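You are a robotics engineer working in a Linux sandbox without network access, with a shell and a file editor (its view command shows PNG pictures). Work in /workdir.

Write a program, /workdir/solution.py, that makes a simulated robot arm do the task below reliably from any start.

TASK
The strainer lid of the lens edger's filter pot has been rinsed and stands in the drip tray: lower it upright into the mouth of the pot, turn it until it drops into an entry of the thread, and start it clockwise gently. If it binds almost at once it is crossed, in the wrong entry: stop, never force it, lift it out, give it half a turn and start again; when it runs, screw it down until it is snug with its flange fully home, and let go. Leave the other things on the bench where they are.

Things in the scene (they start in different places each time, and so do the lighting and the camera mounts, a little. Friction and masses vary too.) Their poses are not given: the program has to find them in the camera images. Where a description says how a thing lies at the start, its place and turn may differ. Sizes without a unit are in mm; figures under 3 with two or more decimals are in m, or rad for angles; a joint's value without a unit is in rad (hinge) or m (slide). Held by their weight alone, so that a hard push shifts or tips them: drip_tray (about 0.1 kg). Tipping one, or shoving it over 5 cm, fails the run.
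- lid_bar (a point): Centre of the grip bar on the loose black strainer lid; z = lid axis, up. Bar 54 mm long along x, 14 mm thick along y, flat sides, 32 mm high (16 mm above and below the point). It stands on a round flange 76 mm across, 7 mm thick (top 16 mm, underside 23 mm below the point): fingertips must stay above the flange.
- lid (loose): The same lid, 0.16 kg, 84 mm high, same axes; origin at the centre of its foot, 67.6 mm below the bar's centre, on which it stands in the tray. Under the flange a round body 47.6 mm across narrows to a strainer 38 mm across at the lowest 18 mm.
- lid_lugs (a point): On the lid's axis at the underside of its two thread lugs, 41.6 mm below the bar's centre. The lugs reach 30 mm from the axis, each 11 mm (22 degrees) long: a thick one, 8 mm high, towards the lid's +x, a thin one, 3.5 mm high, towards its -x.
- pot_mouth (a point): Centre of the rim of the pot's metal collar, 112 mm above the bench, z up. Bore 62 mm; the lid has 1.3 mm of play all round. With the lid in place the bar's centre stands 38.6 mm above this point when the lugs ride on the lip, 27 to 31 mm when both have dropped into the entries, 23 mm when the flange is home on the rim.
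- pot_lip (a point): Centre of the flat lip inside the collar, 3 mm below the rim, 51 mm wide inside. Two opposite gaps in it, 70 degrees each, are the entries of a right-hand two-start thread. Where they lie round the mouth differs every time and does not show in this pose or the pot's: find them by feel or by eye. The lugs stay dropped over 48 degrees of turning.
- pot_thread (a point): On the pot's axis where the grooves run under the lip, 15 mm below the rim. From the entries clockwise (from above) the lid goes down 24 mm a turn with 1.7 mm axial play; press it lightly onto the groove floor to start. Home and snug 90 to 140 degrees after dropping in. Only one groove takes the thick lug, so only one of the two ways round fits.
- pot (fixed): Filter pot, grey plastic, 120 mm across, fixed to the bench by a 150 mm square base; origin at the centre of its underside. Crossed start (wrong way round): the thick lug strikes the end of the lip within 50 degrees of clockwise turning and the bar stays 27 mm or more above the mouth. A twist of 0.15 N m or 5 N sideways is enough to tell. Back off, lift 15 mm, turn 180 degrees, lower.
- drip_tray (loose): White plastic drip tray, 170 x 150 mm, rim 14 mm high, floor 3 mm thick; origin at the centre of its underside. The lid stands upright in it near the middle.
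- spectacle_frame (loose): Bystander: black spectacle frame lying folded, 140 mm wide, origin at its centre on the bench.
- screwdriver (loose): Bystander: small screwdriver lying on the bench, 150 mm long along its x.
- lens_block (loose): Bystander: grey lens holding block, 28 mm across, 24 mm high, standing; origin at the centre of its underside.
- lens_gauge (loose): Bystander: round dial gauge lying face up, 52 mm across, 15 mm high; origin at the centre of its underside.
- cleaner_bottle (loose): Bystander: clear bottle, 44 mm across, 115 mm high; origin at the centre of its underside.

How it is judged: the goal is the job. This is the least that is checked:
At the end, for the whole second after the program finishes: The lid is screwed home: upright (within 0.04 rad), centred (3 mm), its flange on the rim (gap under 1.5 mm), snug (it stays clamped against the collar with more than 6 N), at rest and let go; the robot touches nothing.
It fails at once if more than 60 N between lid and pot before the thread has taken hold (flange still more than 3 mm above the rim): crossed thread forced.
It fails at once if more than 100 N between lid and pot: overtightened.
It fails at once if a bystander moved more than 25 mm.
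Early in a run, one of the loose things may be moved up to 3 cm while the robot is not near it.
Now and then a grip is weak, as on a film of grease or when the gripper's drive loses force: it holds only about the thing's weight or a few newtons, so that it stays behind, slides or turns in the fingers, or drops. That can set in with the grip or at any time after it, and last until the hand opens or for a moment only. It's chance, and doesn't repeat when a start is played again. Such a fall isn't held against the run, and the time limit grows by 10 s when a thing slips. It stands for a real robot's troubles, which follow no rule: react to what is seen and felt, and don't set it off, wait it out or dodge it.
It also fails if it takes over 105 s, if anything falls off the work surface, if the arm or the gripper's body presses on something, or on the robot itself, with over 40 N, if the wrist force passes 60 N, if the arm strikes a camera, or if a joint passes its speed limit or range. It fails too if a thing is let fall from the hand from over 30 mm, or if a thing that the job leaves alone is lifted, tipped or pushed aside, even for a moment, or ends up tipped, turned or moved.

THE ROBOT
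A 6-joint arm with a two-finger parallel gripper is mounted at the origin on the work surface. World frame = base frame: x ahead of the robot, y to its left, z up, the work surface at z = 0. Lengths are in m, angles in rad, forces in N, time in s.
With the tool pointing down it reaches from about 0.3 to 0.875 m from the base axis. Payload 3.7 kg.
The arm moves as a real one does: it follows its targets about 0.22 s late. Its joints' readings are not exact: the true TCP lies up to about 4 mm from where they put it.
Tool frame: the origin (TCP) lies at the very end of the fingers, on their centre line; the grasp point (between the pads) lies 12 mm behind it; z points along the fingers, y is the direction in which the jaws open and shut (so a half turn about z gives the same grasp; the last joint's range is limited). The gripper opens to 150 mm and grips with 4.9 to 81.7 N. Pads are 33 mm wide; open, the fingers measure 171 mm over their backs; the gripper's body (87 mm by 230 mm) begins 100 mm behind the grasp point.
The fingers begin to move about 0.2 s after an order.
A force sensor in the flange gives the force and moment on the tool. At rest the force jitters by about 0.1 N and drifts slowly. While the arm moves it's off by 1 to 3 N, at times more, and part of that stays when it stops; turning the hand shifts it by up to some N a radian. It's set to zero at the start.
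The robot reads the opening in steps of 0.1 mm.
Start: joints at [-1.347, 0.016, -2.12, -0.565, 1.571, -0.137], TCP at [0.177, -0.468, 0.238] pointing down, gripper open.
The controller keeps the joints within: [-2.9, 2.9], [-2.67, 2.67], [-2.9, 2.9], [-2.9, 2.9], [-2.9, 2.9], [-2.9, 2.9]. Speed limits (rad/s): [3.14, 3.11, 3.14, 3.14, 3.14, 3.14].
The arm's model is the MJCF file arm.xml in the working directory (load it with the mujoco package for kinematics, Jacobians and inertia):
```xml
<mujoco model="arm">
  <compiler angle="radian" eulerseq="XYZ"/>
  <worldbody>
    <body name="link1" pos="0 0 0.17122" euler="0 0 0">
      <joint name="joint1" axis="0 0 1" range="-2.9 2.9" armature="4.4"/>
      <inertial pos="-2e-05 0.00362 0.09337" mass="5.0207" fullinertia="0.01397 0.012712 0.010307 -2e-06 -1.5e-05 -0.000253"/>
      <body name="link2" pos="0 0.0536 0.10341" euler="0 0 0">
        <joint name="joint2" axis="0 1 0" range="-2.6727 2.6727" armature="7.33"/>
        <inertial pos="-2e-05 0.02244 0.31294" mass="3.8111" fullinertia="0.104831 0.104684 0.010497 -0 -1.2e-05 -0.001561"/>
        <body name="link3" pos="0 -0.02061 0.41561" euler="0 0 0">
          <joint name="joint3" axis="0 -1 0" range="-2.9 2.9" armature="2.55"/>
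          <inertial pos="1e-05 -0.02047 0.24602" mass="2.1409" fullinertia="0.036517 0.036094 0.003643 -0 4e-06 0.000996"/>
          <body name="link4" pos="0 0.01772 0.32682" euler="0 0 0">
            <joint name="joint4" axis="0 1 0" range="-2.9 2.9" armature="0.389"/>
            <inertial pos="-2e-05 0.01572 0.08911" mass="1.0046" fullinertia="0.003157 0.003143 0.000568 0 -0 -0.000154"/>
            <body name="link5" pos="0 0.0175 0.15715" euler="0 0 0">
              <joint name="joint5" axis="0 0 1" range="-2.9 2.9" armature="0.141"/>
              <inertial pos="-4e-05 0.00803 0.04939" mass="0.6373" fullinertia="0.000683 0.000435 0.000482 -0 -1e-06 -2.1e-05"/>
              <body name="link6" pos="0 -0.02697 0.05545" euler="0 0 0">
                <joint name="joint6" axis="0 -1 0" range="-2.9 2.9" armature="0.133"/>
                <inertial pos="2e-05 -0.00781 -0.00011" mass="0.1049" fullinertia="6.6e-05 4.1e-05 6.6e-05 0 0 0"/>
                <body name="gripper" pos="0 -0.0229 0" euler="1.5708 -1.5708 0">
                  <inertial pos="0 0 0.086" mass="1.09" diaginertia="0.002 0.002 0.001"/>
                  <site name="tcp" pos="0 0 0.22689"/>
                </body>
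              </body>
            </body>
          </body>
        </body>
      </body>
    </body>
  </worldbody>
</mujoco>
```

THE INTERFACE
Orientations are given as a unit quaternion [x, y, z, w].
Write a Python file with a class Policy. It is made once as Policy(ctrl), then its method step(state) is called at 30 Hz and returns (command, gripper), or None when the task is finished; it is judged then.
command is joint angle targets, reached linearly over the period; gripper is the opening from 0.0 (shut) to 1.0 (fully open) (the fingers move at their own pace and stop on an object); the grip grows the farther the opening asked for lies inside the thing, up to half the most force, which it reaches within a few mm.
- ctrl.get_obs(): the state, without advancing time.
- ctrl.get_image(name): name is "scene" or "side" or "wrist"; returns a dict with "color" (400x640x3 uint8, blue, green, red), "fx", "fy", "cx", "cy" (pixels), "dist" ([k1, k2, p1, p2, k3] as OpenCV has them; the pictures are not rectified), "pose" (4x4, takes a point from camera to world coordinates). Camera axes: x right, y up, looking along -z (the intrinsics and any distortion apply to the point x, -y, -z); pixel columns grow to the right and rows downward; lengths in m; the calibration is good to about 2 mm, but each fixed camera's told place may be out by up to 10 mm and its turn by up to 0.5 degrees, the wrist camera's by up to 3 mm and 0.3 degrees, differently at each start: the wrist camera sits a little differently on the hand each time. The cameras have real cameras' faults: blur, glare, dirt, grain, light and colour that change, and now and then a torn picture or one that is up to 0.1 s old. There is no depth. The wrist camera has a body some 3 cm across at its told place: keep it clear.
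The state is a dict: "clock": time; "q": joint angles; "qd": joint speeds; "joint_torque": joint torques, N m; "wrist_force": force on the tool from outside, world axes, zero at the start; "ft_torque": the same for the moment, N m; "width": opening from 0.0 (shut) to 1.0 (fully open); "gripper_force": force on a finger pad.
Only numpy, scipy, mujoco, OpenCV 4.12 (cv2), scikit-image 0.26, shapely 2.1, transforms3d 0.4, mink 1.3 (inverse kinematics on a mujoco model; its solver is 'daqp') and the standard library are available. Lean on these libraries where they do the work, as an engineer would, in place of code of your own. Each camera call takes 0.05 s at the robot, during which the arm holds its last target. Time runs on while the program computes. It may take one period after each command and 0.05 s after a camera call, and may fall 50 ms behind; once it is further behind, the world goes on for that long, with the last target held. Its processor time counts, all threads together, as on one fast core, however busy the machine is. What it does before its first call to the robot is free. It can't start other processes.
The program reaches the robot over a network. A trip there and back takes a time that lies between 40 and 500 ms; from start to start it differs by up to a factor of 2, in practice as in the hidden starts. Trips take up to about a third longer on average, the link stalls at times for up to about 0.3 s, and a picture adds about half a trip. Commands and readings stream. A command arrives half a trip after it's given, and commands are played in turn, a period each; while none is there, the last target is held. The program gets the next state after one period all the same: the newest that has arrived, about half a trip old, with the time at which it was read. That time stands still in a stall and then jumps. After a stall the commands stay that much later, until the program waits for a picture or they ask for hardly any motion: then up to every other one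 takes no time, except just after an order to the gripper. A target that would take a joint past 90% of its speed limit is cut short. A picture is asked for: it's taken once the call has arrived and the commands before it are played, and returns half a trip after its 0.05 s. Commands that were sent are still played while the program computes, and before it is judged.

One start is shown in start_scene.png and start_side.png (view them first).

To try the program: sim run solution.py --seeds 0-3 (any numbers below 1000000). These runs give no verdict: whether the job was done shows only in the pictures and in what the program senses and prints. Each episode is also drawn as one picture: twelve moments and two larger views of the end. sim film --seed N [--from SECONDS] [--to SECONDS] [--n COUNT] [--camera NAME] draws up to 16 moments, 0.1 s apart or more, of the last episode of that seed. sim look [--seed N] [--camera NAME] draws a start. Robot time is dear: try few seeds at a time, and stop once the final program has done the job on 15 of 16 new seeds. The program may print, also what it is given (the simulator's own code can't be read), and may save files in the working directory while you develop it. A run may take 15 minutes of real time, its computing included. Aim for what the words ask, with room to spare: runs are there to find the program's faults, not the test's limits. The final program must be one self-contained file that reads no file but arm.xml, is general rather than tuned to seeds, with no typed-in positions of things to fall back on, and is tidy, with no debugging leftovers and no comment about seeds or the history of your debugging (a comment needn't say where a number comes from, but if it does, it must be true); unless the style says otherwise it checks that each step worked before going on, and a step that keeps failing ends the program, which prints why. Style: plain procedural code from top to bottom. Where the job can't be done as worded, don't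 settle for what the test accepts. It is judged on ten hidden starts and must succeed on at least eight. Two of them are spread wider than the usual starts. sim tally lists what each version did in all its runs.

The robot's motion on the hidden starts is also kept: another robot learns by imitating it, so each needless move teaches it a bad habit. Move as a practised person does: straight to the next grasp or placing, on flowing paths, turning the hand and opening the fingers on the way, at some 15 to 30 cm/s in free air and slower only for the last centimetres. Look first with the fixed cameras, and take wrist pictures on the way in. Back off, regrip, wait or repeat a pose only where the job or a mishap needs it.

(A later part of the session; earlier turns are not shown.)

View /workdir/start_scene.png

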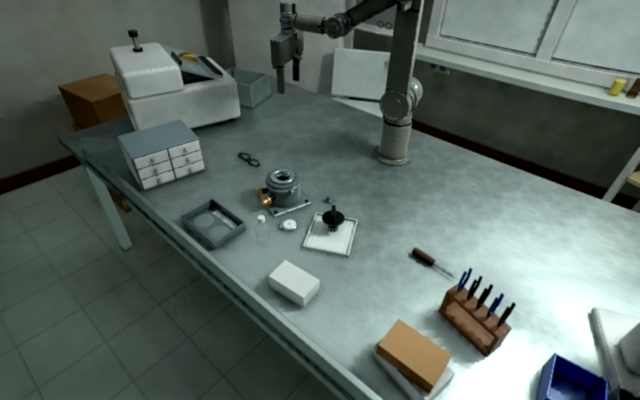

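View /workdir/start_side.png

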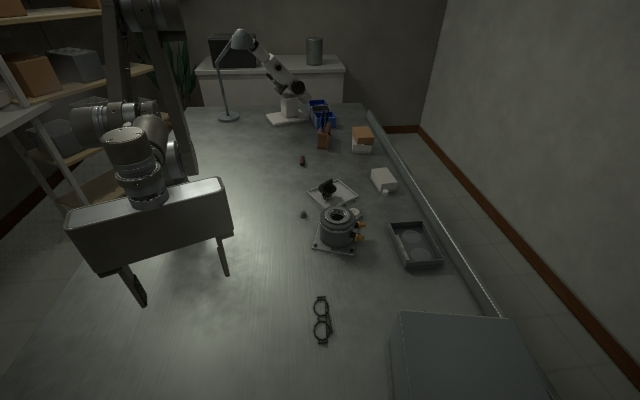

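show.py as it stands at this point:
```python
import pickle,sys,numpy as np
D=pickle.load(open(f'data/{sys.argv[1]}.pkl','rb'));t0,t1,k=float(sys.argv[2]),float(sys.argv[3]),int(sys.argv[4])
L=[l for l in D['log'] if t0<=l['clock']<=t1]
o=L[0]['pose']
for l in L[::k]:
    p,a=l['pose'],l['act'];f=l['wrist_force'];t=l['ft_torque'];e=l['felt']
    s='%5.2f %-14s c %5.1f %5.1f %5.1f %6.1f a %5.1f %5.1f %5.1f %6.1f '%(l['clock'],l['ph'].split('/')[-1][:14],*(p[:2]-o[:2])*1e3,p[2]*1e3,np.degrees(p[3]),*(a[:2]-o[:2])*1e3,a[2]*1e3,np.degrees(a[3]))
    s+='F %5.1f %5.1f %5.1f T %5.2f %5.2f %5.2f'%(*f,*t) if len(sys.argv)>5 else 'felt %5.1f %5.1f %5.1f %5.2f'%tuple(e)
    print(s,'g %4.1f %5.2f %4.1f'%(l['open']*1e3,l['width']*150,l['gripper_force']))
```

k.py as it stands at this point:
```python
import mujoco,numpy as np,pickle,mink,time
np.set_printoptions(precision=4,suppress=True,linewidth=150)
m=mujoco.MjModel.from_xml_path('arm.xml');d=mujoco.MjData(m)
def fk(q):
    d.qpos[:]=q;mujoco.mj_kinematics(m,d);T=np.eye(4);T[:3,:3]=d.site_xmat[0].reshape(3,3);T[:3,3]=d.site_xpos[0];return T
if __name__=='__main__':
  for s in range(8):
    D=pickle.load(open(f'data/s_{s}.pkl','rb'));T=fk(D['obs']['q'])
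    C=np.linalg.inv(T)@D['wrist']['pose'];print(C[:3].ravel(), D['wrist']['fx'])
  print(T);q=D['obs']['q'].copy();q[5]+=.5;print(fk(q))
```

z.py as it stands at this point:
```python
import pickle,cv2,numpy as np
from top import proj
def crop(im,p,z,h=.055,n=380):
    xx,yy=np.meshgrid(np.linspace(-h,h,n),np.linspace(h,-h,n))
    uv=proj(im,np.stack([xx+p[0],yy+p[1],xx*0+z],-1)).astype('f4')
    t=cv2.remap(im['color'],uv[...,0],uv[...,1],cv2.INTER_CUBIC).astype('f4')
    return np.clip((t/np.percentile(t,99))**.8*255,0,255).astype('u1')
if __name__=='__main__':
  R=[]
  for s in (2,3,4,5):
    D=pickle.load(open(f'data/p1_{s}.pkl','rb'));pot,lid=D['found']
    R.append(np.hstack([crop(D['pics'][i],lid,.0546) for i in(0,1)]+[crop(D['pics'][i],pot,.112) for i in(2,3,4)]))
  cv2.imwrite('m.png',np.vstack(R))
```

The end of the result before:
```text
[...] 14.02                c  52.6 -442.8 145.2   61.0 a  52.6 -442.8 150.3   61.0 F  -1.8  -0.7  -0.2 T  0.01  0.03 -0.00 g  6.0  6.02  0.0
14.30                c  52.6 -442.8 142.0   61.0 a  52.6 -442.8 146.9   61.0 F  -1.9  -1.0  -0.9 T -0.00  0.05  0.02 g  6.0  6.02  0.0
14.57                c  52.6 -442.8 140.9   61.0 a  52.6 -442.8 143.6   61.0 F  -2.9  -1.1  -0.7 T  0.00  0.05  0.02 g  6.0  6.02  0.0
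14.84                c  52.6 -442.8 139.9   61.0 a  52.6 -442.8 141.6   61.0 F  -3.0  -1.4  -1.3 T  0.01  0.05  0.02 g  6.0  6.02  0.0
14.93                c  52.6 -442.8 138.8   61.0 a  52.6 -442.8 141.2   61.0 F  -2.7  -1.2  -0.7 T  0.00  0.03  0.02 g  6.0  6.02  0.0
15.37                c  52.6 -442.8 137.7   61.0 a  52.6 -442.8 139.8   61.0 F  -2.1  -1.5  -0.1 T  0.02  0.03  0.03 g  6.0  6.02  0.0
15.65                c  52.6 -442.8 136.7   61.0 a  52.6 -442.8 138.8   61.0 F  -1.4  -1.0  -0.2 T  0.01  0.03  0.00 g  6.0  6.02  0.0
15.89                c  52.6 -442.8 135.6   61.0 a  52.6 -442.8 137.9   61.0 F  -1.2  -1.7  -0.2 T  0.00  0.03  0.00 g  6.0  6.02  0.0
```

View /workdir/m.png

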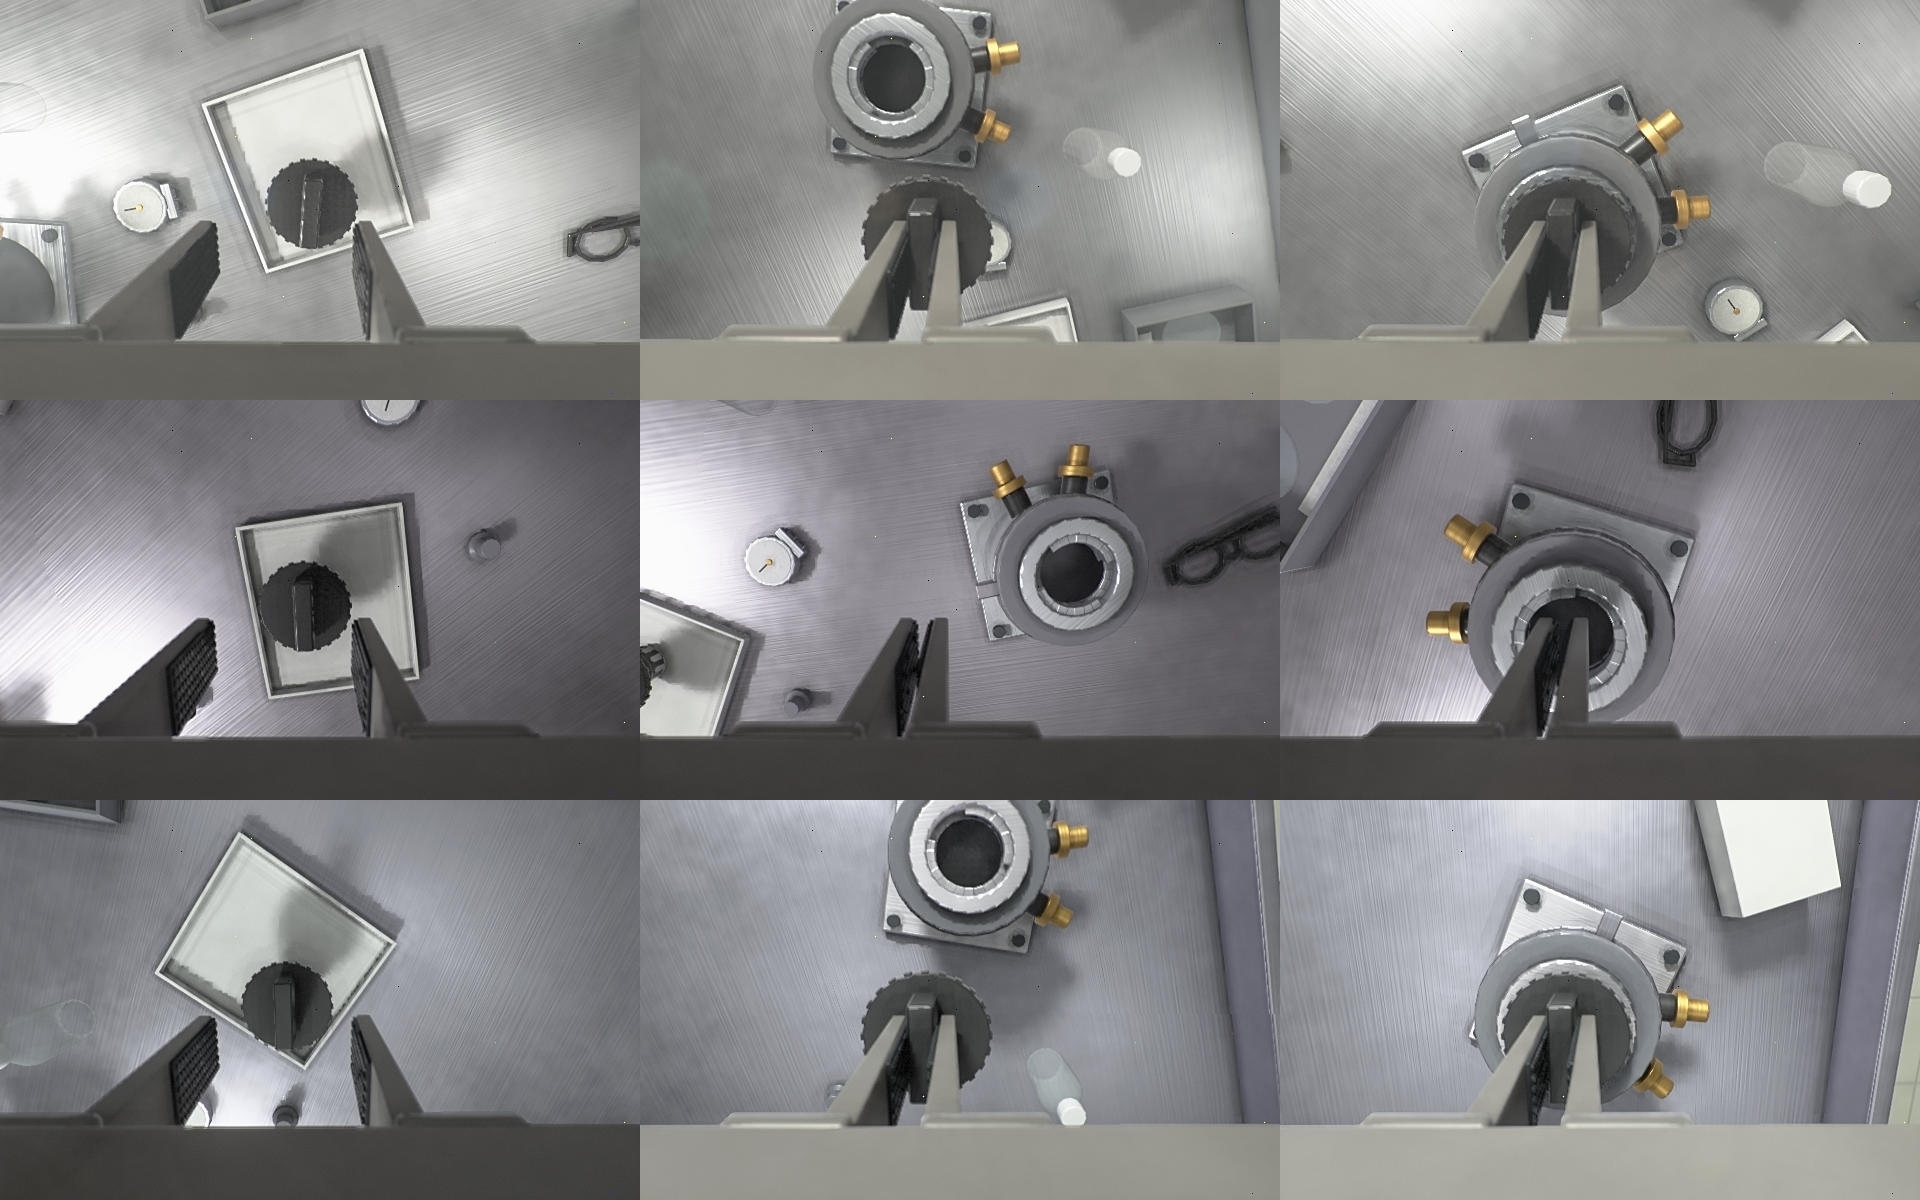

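```bash
cd /workdir; python show.py p2_4 12 30 5 r | awk 'NR%2==0 || NR>22'; python show.py p2_3 6.5 8.9 2 r | cut -c1-20,45-
```

View /workdir/pics/film_29_4.png

```text
12.18 hold           c   0.0   0.0 160.0  104.0 a  -0.0  -0.2 160.8  104.0 F   6.0   3.7  -1.3 T  0.14 -0.16  0.07 g  6.0 13.81 40.8
12.53                c   0.0   0.0 158.8  104.0 a   0.1   0.0 160.2  104.0 F   5.9   3.7  -1.0 T  0.13 -0.16  0.09 g  6.0 13.81 40.8
12.86                c   0.0   0.0 154.8  104.0 a   0.1   0.0 159.7  104.0 F   5.5   3.8  -1.2 T  0.13 -0.14  0.06 g  6.0 13.81 40.8
13.20                c   0.0   0.0 150.8  104.0 a  -0.0   0.0 155.8  104.0 F   5.7   4.0  -0.4 T  0.13 -0.15  0.06 g  6.0 13.81 40.8
13.53                c   0.0   0.0 146.8  104.0 a  -0.0   0.0 151.9  104.0 F   5.1   3.4  -1.6 T  0.12 -0.12  0.09 g  6.0 13.81 40.9
13.87                c   0.0   0.0 142.8  104.0 a   0.0   0.0 147.9  104.0 F   5.8   3.3  -1.9 T  0.13 -0.13  0.07 g  6.0 13.81 40.8
14.19                c   0.0   0.0 140.9  104.0 a   0.0   0.0 144.0  104.0 F   5.9   3.5  -1.1 T  0.12 -0.13  0.06 g  6.0 13.81 40.8
14.53                c   0.0   0.0 139.6  104.0 a   0.0   0.0 141.4  104.0 F   5.7   3.8  -1.0 T  0.10 -0.16  0.08 g  6.0 13.81 40.9
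14.86                c   0.0   0.0 138.3  104.0 a   0.0   0.0 140.0  104.0 F   5.4   3.4  -0.9 T  0.13 -0.15  0.07 g  6.0 13.81 40.8
15.19                c   0.0   0.0 136.9  104.0 a   0.0  -0.0 138.7  104.0 F   5.9   2.5  -1.5 T  0.10 -0.15  0.07 g  6.0 13.81 40.8
15.52                c   0.0   0.0 135.6  104.0 a  -0.0   0.0 137.4  104.0 F   5.4   2.9  -1.3 T  0.09 -0.16  0.06 g  6.0 13.81 40.8
15.70                c   0.0   0.0 134.9  104.0 a   0.0   0.0 136.7  104.0 F   5.3   3.1  -0.9 T  0.09 -0.15  0.07 g  6.0 13.81 40.8
15.87                c   0.0   0.0 134.3  104.0 a   0.0   0.0 136.0  104.0 F   5.3   2.8  -0.3 T  0.10 -0.16  0.08 g  6.0 13.81 40.8
15.98                c   0.0   0.0 133.6  104.0 a  -0.0   0.0 135.6  104.0 F   5.2   3.2  -1.1 T  0.12 -0.16  0.08 g  6.0 13.81 40.8
16.15                c   0.0   0.0 132.9  104.0 a   0.0   0.0 134.9  104.0 F   4.6   3.0  -0.4 T  0.11 -0.14  0.06 g  6.0 13.81 40.9
16.33                c   0.0   0.0 132.3  104.0 a  -0.0   0.0 134.2  104.0 F   4.7   2.5  -1.5 T  0.10 -0.11  0.05 g  6.0 13.81 40.8
16.53                c   0.0   0.0 131.6  104.0 a   0.0   0.0 133.5  104.0 F   5.1   3.0  -1.1 T  0.12 -0.13  0.08 g  6.0 13.81 40.9
16.68                c   0.0   0.0 130.9  104.0 a  -0.0  -0.0 132.9  104.0 F   5.7   3.3  -0.7 T  0.13 -0.15  0.08 g  6.0 13.81 40.8
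16.87                c   0.0   0.0 130.3  104.0 a  -0.0   0.0 132.1  104.0 F   5.2   3.0  -1.2 T  0.11 -0.13  0.06 g  6.0 13.81 40.9
17.02                c   0.0   0.0 129.6  104.0 a  -0.0   0.0 131.5  104.0 F   4.7   3.1  -1.1 T  0.09 -0.12  0.06 g  6.0 13.81 40.8
17.17                c   0.0   0.0 128.9  104.0 a   0.2   0.1 131.2  104.0 F   4.4   3.2   0.7 T  0.16 -0.09  0.07 g  6.0 13.81 40.8
17.37                c   0.0   0.0 128.3  104.0 a   0.6   0.1 131.1  104.0 F   4.6   3.3   3.7 T  0.21  0.02  0.09 g  6.0 13.81 40.9
17.53 hold           c   0.0   0.0 128.3  104.0 a   1.0   0.2 131.0  104.0 F   4.7   3.6   7.2 T  0.29  0.12  0.11 g  6.0 13.81 40.9
17.68 hold           c   0.0   0.0 128.3  104.0 a   1.3   0.3 130.9  104.0 F   5.1   3.5   8.5 T  0.35  0.14  0.10 g  6.0 13.81 40.9
17.85 hold           c   0.0   0.0 128.3  104.0 a   1.6   0.4 130.8  104.0 F   4.7   3.8   9.3 T  0.38  0.12  0.11 g  6.0 13.81 40.9
18.02                c  -0.0  -0.0 128.3  103.6 a   1.7   0.4 130.8  104.0 F   4.6   3.2   9.6 T  0.36  0.21  0.11 g  6.0 13.81 40.9
18.19                c  -0.0  -0.0 128.3  102.6 a   1.7   0.4 130.8  104.0 F   4.4   3.5   9.6 T  0.35  0.22  0.10 g  6.0 13.81 40.9
18.37                c  -0.0  -0.0 128.2  101.6 a   1.7   0.4 130.8  103.8 F   5.1   2.9   9.2 T  0.36  0.12  0.10 g  6.0 13.81 40.9
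18.53                c  -0.1  -0.0 128.2  100.6 a   1.6   0.4 130.8  103.2 F   5.1   2.4   9.5 T  0.28  0.19  0.09 g  6.0 13.81 40.9
18.67                c  -0.1  -0.1 128.2   99.6 a   1.6   0.3 130.7  102.5 F   3.9   2.9   9.4 T  0.26  0.20  0.10 g  6.0 13.81 40.9
18.86                c  -0.1  -0.1 128.2   98.6 a   1.5   0.3 130.7  101.4 F   3.9   2.5   9.2 T  0.28  0.17  0.09 g  6.0 13.81 40.9
19.03                c  -0.1  -0.1 128.2   97.6 a   1.5   0.3 130.6  100.4 F   4.6   2.2   9.1 T  0.27  0.13  0.11 g  6.0 13.81 40.9
19.18                c  -0.2  -0.1 128.2   96.6 a   1.4   0.3 130.5   99.5 F   4.9   3.2   8.0 T  0.29  0.09  0.11 g  6.0 13.81 40.9
19.37                c  -0.2  -0.1 128.1   95.6 a   1.4   0.3 130.5   98.4 F   4.7   2.4   8.6 T  0.28  0.08  0.09 g  6.0 13.81 40.9
19.52                c  -0.2  -0.2 128.1   94.6 a   1.3   0.3 130.4   97.4 F   4.7   2.8   8.4 T  0.27  0.10  0.09 g  6.0 13.81 40.9
19.65                c  -0.2  -0.2 128.1   93.6 a   1.3   0.3 130.4   96.7 F   4.7   3.4   8.0 T  0.33  0.08  0.09 g  6.0 13.81 40.9
19.87                c  -0.2  -0.2 128.1   92.6 a   1.2   0.3 130.3   95.4 F   4.4   2.7   8.1 T  0.27  0.09  0.08 g  6.0 13.81 40.9
20.00                c  -0.2  -0.2 128.0   91.6 a   1.1   0.3 130.2   94.6 F   4.7   3.0   7.4 T  0.31  0.08  0.10 g  6.0 13.81 40.9
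20.20                c  -0.3  -0.2 128.0   90.6 a   1.1   0.2 130.2   93.4 F   5.2   2.5   7.8 T  0.27 -0.04  0.12 g  6.0 13.81 40.9
20.37                c  -0.2  -0.2 128.0   89.6 a   1.2   0.2 130.1   92.4 F   7.7   2.4   5.7 T  0.21 -0.64  0.15 g  6.0 13.81 40.9
20.52 hold           c  -0.2  -0.2 127.9   88.8 a   1.4   0.2 130.1   91.4 F  11.1   3.0   4.7 T  0.23 -1.57  0.23 g  6.0 13.81 40.9
20.70 hold           c  -0.2  -0.2 127.9   88.8 a   1.6   0.1 130.0   90.4 F  14.5   3.5   2.9 T  0.30 -2.64  0.29 g  6.0 13.92 40.9
20.83 hold           c  -0.2  -0.2 127.9   88.8 a   1.8   0.0 130.0   89.6 F  17.0   3.2   2.5 T  0.30 -3.36  0.37 g  6.0 13.92 40.9
20.99 hold           c  -0.2  -0.2 127.9   88.8 a   1.9  -0.0 129.9   89.1 F  17.7   3.8   1.9 T  0.31 -3.70  0.41 g  6.0 13.92 40.9
21.20 hold           c  -0.2  -0.2 127.9   88.8 a   1.9  -0.1 130.0   88.9 F  17.5   3.7   1.7 T  0.29 -3.76  0.40 g  6.0 13.92 40.9
21.36 hold           c  -0.2  -0.2 127.9   88.8 a   1.9  -0.1 130.0   88.9 F  17.4   3.9   1.7 T  0.29 -3.79  0.41 g  6.0 13.92 40.9
21.52                c  -0.2  -0.2 127.9   88.8 a   1.9  -0.1 130.0   88.9 F  17.7   3.7   2.0 T  0.29 -3.79  0.41 g  6.0 13.92 40.9
 6.53               7.5 a   0.0   0.0  61.6  -37.5 F  -0.4   0.5  -0.0 T  0.02 -0.00 -0.02 g 12.5 14.63  0.0
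 6.60               7.5 a   0.0   0.0  61.6  -37.5 F  -0.3   1.0   0.3 T  0.07 -0.02  0.00 g 12.2 14.16  0.2
 6.67               7.5 a   0.0  -0.0  61.6  -37.5 F  -0.9  -0.3   1.9 T -0.27  0.25 -0.03 g 11.8 13.92 10.0
 6.73               7.5 a   0.0  -0.0  61.6  -37.5 F  -1.2  -0.0   2.2 T -0.24  0.37 -0.01 g 11.5 13.92 23.2
 6.80               7.5 a   0.0  -0.0  61.6  -37.5 F  -1.5  -0.6   2.3 T -0.25  0.35 -0.01 g 11.2 13.92 35.5
 6.88               7.5 a   0.0  -0.0  61.6  -37.5 F  -1.5  -0.1   2.3 T -0.24  0.33 -0.01 g 10.9 13.81 40.8
 6.94               7.5 a   0.0  -0.0  61.6  -37.5 F  -1.3  -0.3   1.6 T -0.26  0.26 -0.01 g 10.5 13.92 30.6
 6.99               7.5 a   0.0  -0.0  61.6  -37.5 F  -0.6  -0.3   0.8 T -0.16  0.15 -0.01 g 10.2 13.92  7.3
 7.06               7.5 a   0.0  -0.0  61.6  -37.5 F  -0.5  -0.0   0.8 T -0.15  0.11  0.00 g  9.9 14.04  5.5
 7.14               7.5 a   0.0  -0.0  61.6  -37.5 F  -1.0   0.2   0.6 T -0.13  0.12 -0.01 g  9.6 14.04  5.4
 7.20               7.5 a   0.0  -0.0  61.6  -37.5 F  -0.7   0.1   0.7 T -0.13  0.10 -0.00 g  9.2 14.04  5.4
 7.28               7.5 a   0.0  -0.0  61.6  -37.5 F  -0.5  -0.3   0.9 T -0.16  0.11  0.00 g  8.9 14.04  5.4
 7.32               7.5 a   0.0  -0.0  61.6  -37.5 F  -0.8   0.1   0.5 T -0.16  0.11 -0.01 g  8.6 14.04  5.4
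 7.40               7.5 a   0.0  -0.0  61.6  -37.5 F  -0.6  -0.1   0.5 T -0.13  0.11 -0.01 g  8.3 14.04  5.4
 7.47               7.5 a   0.0  -0.0  61.6  -37.5 F  -0.7   0.1   0.5 T -0.14  0.11 -0.01 g  7.9 14.04  5.4
 7.54               7.5 a   0.0  -0.0  61.6  -37.5 F  -0.7  -0.0   0.9 T -0.15  0.12 -0.02 g  7.6 14.04  5.4
 7.60               7.5 a   0.0  -0.0  61.6  -37.5 F  -0.8  -0.1   0.9 T -0.14  0.13 -0.01 g  7.3 14.04  5.4
 7.66               7.5 a   0.0  -0.0  61.6  -37.5 F  -0.6  -0.1   0.7 T -0.12  0.12 -0.01 g  7.0 14.04  5.4
 7.73               7.5 a   0.0  -0.0  61.6  -37.5 F  -0.5  -0.2   0.8 T -0.15  0.11 -0.01 g  6.6 14.04  5.4
 7.82               7.5 a   0.0  -0.0  61.6  -37.5 F  -0.5  -0.0   0.9 T -0.15  0.13 -0.02 g  6.3 14.04  5.4
 7.88               7.5 a   0.0  -0.0  61.6  -37.5 F  -0.6  -0.1   1.0 T -0.14  0.13 -0.02 g  6.0 14.04  5.4
 7.94 glide         7.5 a   0.0  -0.0  61.6  -37.5 F  -0.9  -0.3   0.8 T -0.14  0.12 -0.00 g  6.0 14.04  5.4
 8.02 glide         7.5 a   0.0  -0.0  61.6  -37.5 F  -0.7  -0.0   0.8 T -0.14  0.13  0.00 g  6.0 14.04  5.4
 8.05 glide         7.5 a   0.0  -0.0  61.6  -37.5 F  -0.6  -0.2   0.7 T -0.13  0.12 -0.01 g  6.0 14.04  5.4
 8.14 glide         7.5 a   0.0  -0.0  61.6  -37.5 F  -0.6   0.1   1.0 T -0.13  0.11  0.00 g  6.0 14.04  5.4
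 8.20 glide         7.5 a   0.0  -0.0  61.6  -37.5 F  -0.5   0.1   0.7 T -0.15  0.11 -0.00 g  6.0 14.04  5.4
 8.28 glide         7.5 a   0.0  -0.0  61.6  -37.5 F  -1.0  -0.0   0.6 T -0.14  0.12 -0.01 g  6.0 14.04  5.4
 8.35 glide         7.5 a   0.0  -0.0  61.6  -37.5 F  -0.1   0.1   0.8 T -0.13  0.06 -0.00 g  6.0 14.04  5.4
 8.41 glide         7.5 a  -0.6  -0.1  61.7  -37.5 F   0.4  -0.5  -1.0 T  0.06 -0.10  0.00 g  6.0 13.92  5.4
 8.47 glide         7.5 a  -1.4  -0.3  62.9  -37.5 F  -0.8   0.2  -1.7 T  0.07 -0.02 -0.01 g  6.0 13.92  5.4
 8.55 glide         7.4 a  -1.6  -0.4  67.2  -37.5 F  -0.3  -0.2  -2.6 T  0.07 -0.01 -0.00 g  6.0 13.92  5.4
 8.62 glide         7.2 a  -1.3  -0.3  73.6  -37.5 F  -1.4  -0.3  -2.0 T -0.09  0.07 -0.03 g  6.0 13.92  5.4
 8.68 glide         6.8 a  -1.1  -0.3  82.0  -37.5 F  -0.6  -0.2  -1.4 T -0.05  0.05 -0.01 g  6.0 13.81  5.3
 8.75 glide         6.0 a  -0.7  -0.2  92.3  -37.5 F  -0.9   0.2  -2.0 T  0.02  0.01 -0.01 g  6.0  8.26  0.0
 8.80 glide         4.9 a  -0.4  -0.1 101.0  -37.5 F  -1.2   0.2  -1.2 T  0.01  0.01  0.01 g  6.0  6.73  0.0
 8.88 glide         3.6 a   0.2  -0.4 116.5  -37.4 F  -0.5  -0.9  -1.4 T  0.02  0.01 -0.01 g  6.0  6.14  0.0
```

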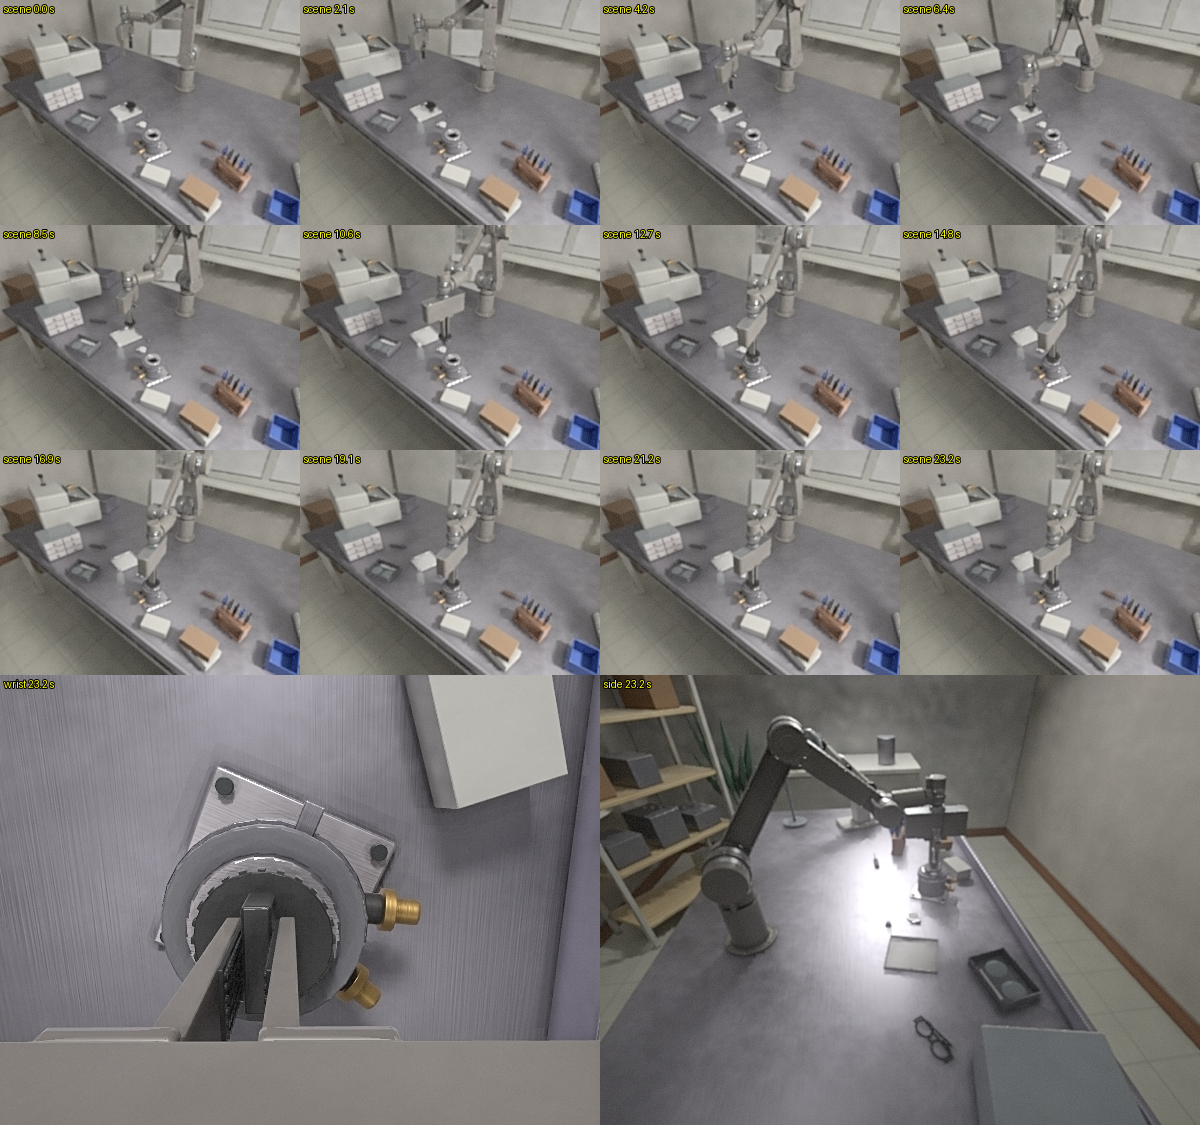

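```bash
cd /workdir; cat > t4.py <<'E'
exec(open('part_a.py').read())
import pickle
from k import fk
from z import crop
np.set_printoptions(precision=2,suppress=True,linewidth=150)
def load(name):
    D=pickle.load(open(f'data/{name}.pkl','rb'));R=SimpleNamespace(ctrl=None,mount_correction=np.eye(4));out=[]
    for n,i,im in D['pics']:
        if n!='wrist': continue
        told=im['pose'].copy()
        R.ctrl=SimpleNamespace(get_image=lambda c:im);im=take_picture(R,'wrist')
        if not out:
            T=fk(D['log'][0]['q']);MOUNT=np.linalg.inv(T)@told;sh,_=fit_fingers(im,T);R.mount_correction[:3,3]=-im['pose'][:3,:3].T@sh
        im['tool']=told@np.linalg.inv(MOUNT);im['i']=i;out.append(im)
    return D,out
if __name__=='__main__':
  rows=[]
  for s in(2,4):
    D,P=load(f'p2_{s}');row=[]
    for im in P[1:]:
        if im is P[1]:
            c,y=measure_lid(im,np.r_[im['tool'][:2,3],.0546]);T=np.eye(4);T[:3,3]=c;T[:2,:2]=[[np.cos(y),-np.sin(y)],[np.sin(y),np.cos(y)]]
        else: T=im['tool']@np.diag([1,-1,-1,1.]);T[:3,3]-=T[:3,2]*.007
        im['pose']=np.linalg.inv(T)@im['pose'];t=crop(im,(0,0),0,.045,600)
        for r in(.037,.038):
          for a in np.arange(0,360,7.5): cv2.circle(t,tuple(np.rint(299.5+heading(a*DEG)[:2]*r/.045*299.5).astype(int)),1,(0,0,255),-1)
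        row.append(t)
    rows.append(np.hstack(row))
  cv2.imwrite('m.png',np.vstack(rows))
E
python t4.py
```

View /workdir/m.png

```text
lid [ 0.58 -0.18  0.05] 0.8019104 0.8583333333333333
lid [ 0.52 -0.12  0.05] 0.81717926 0.7833333333333333
```

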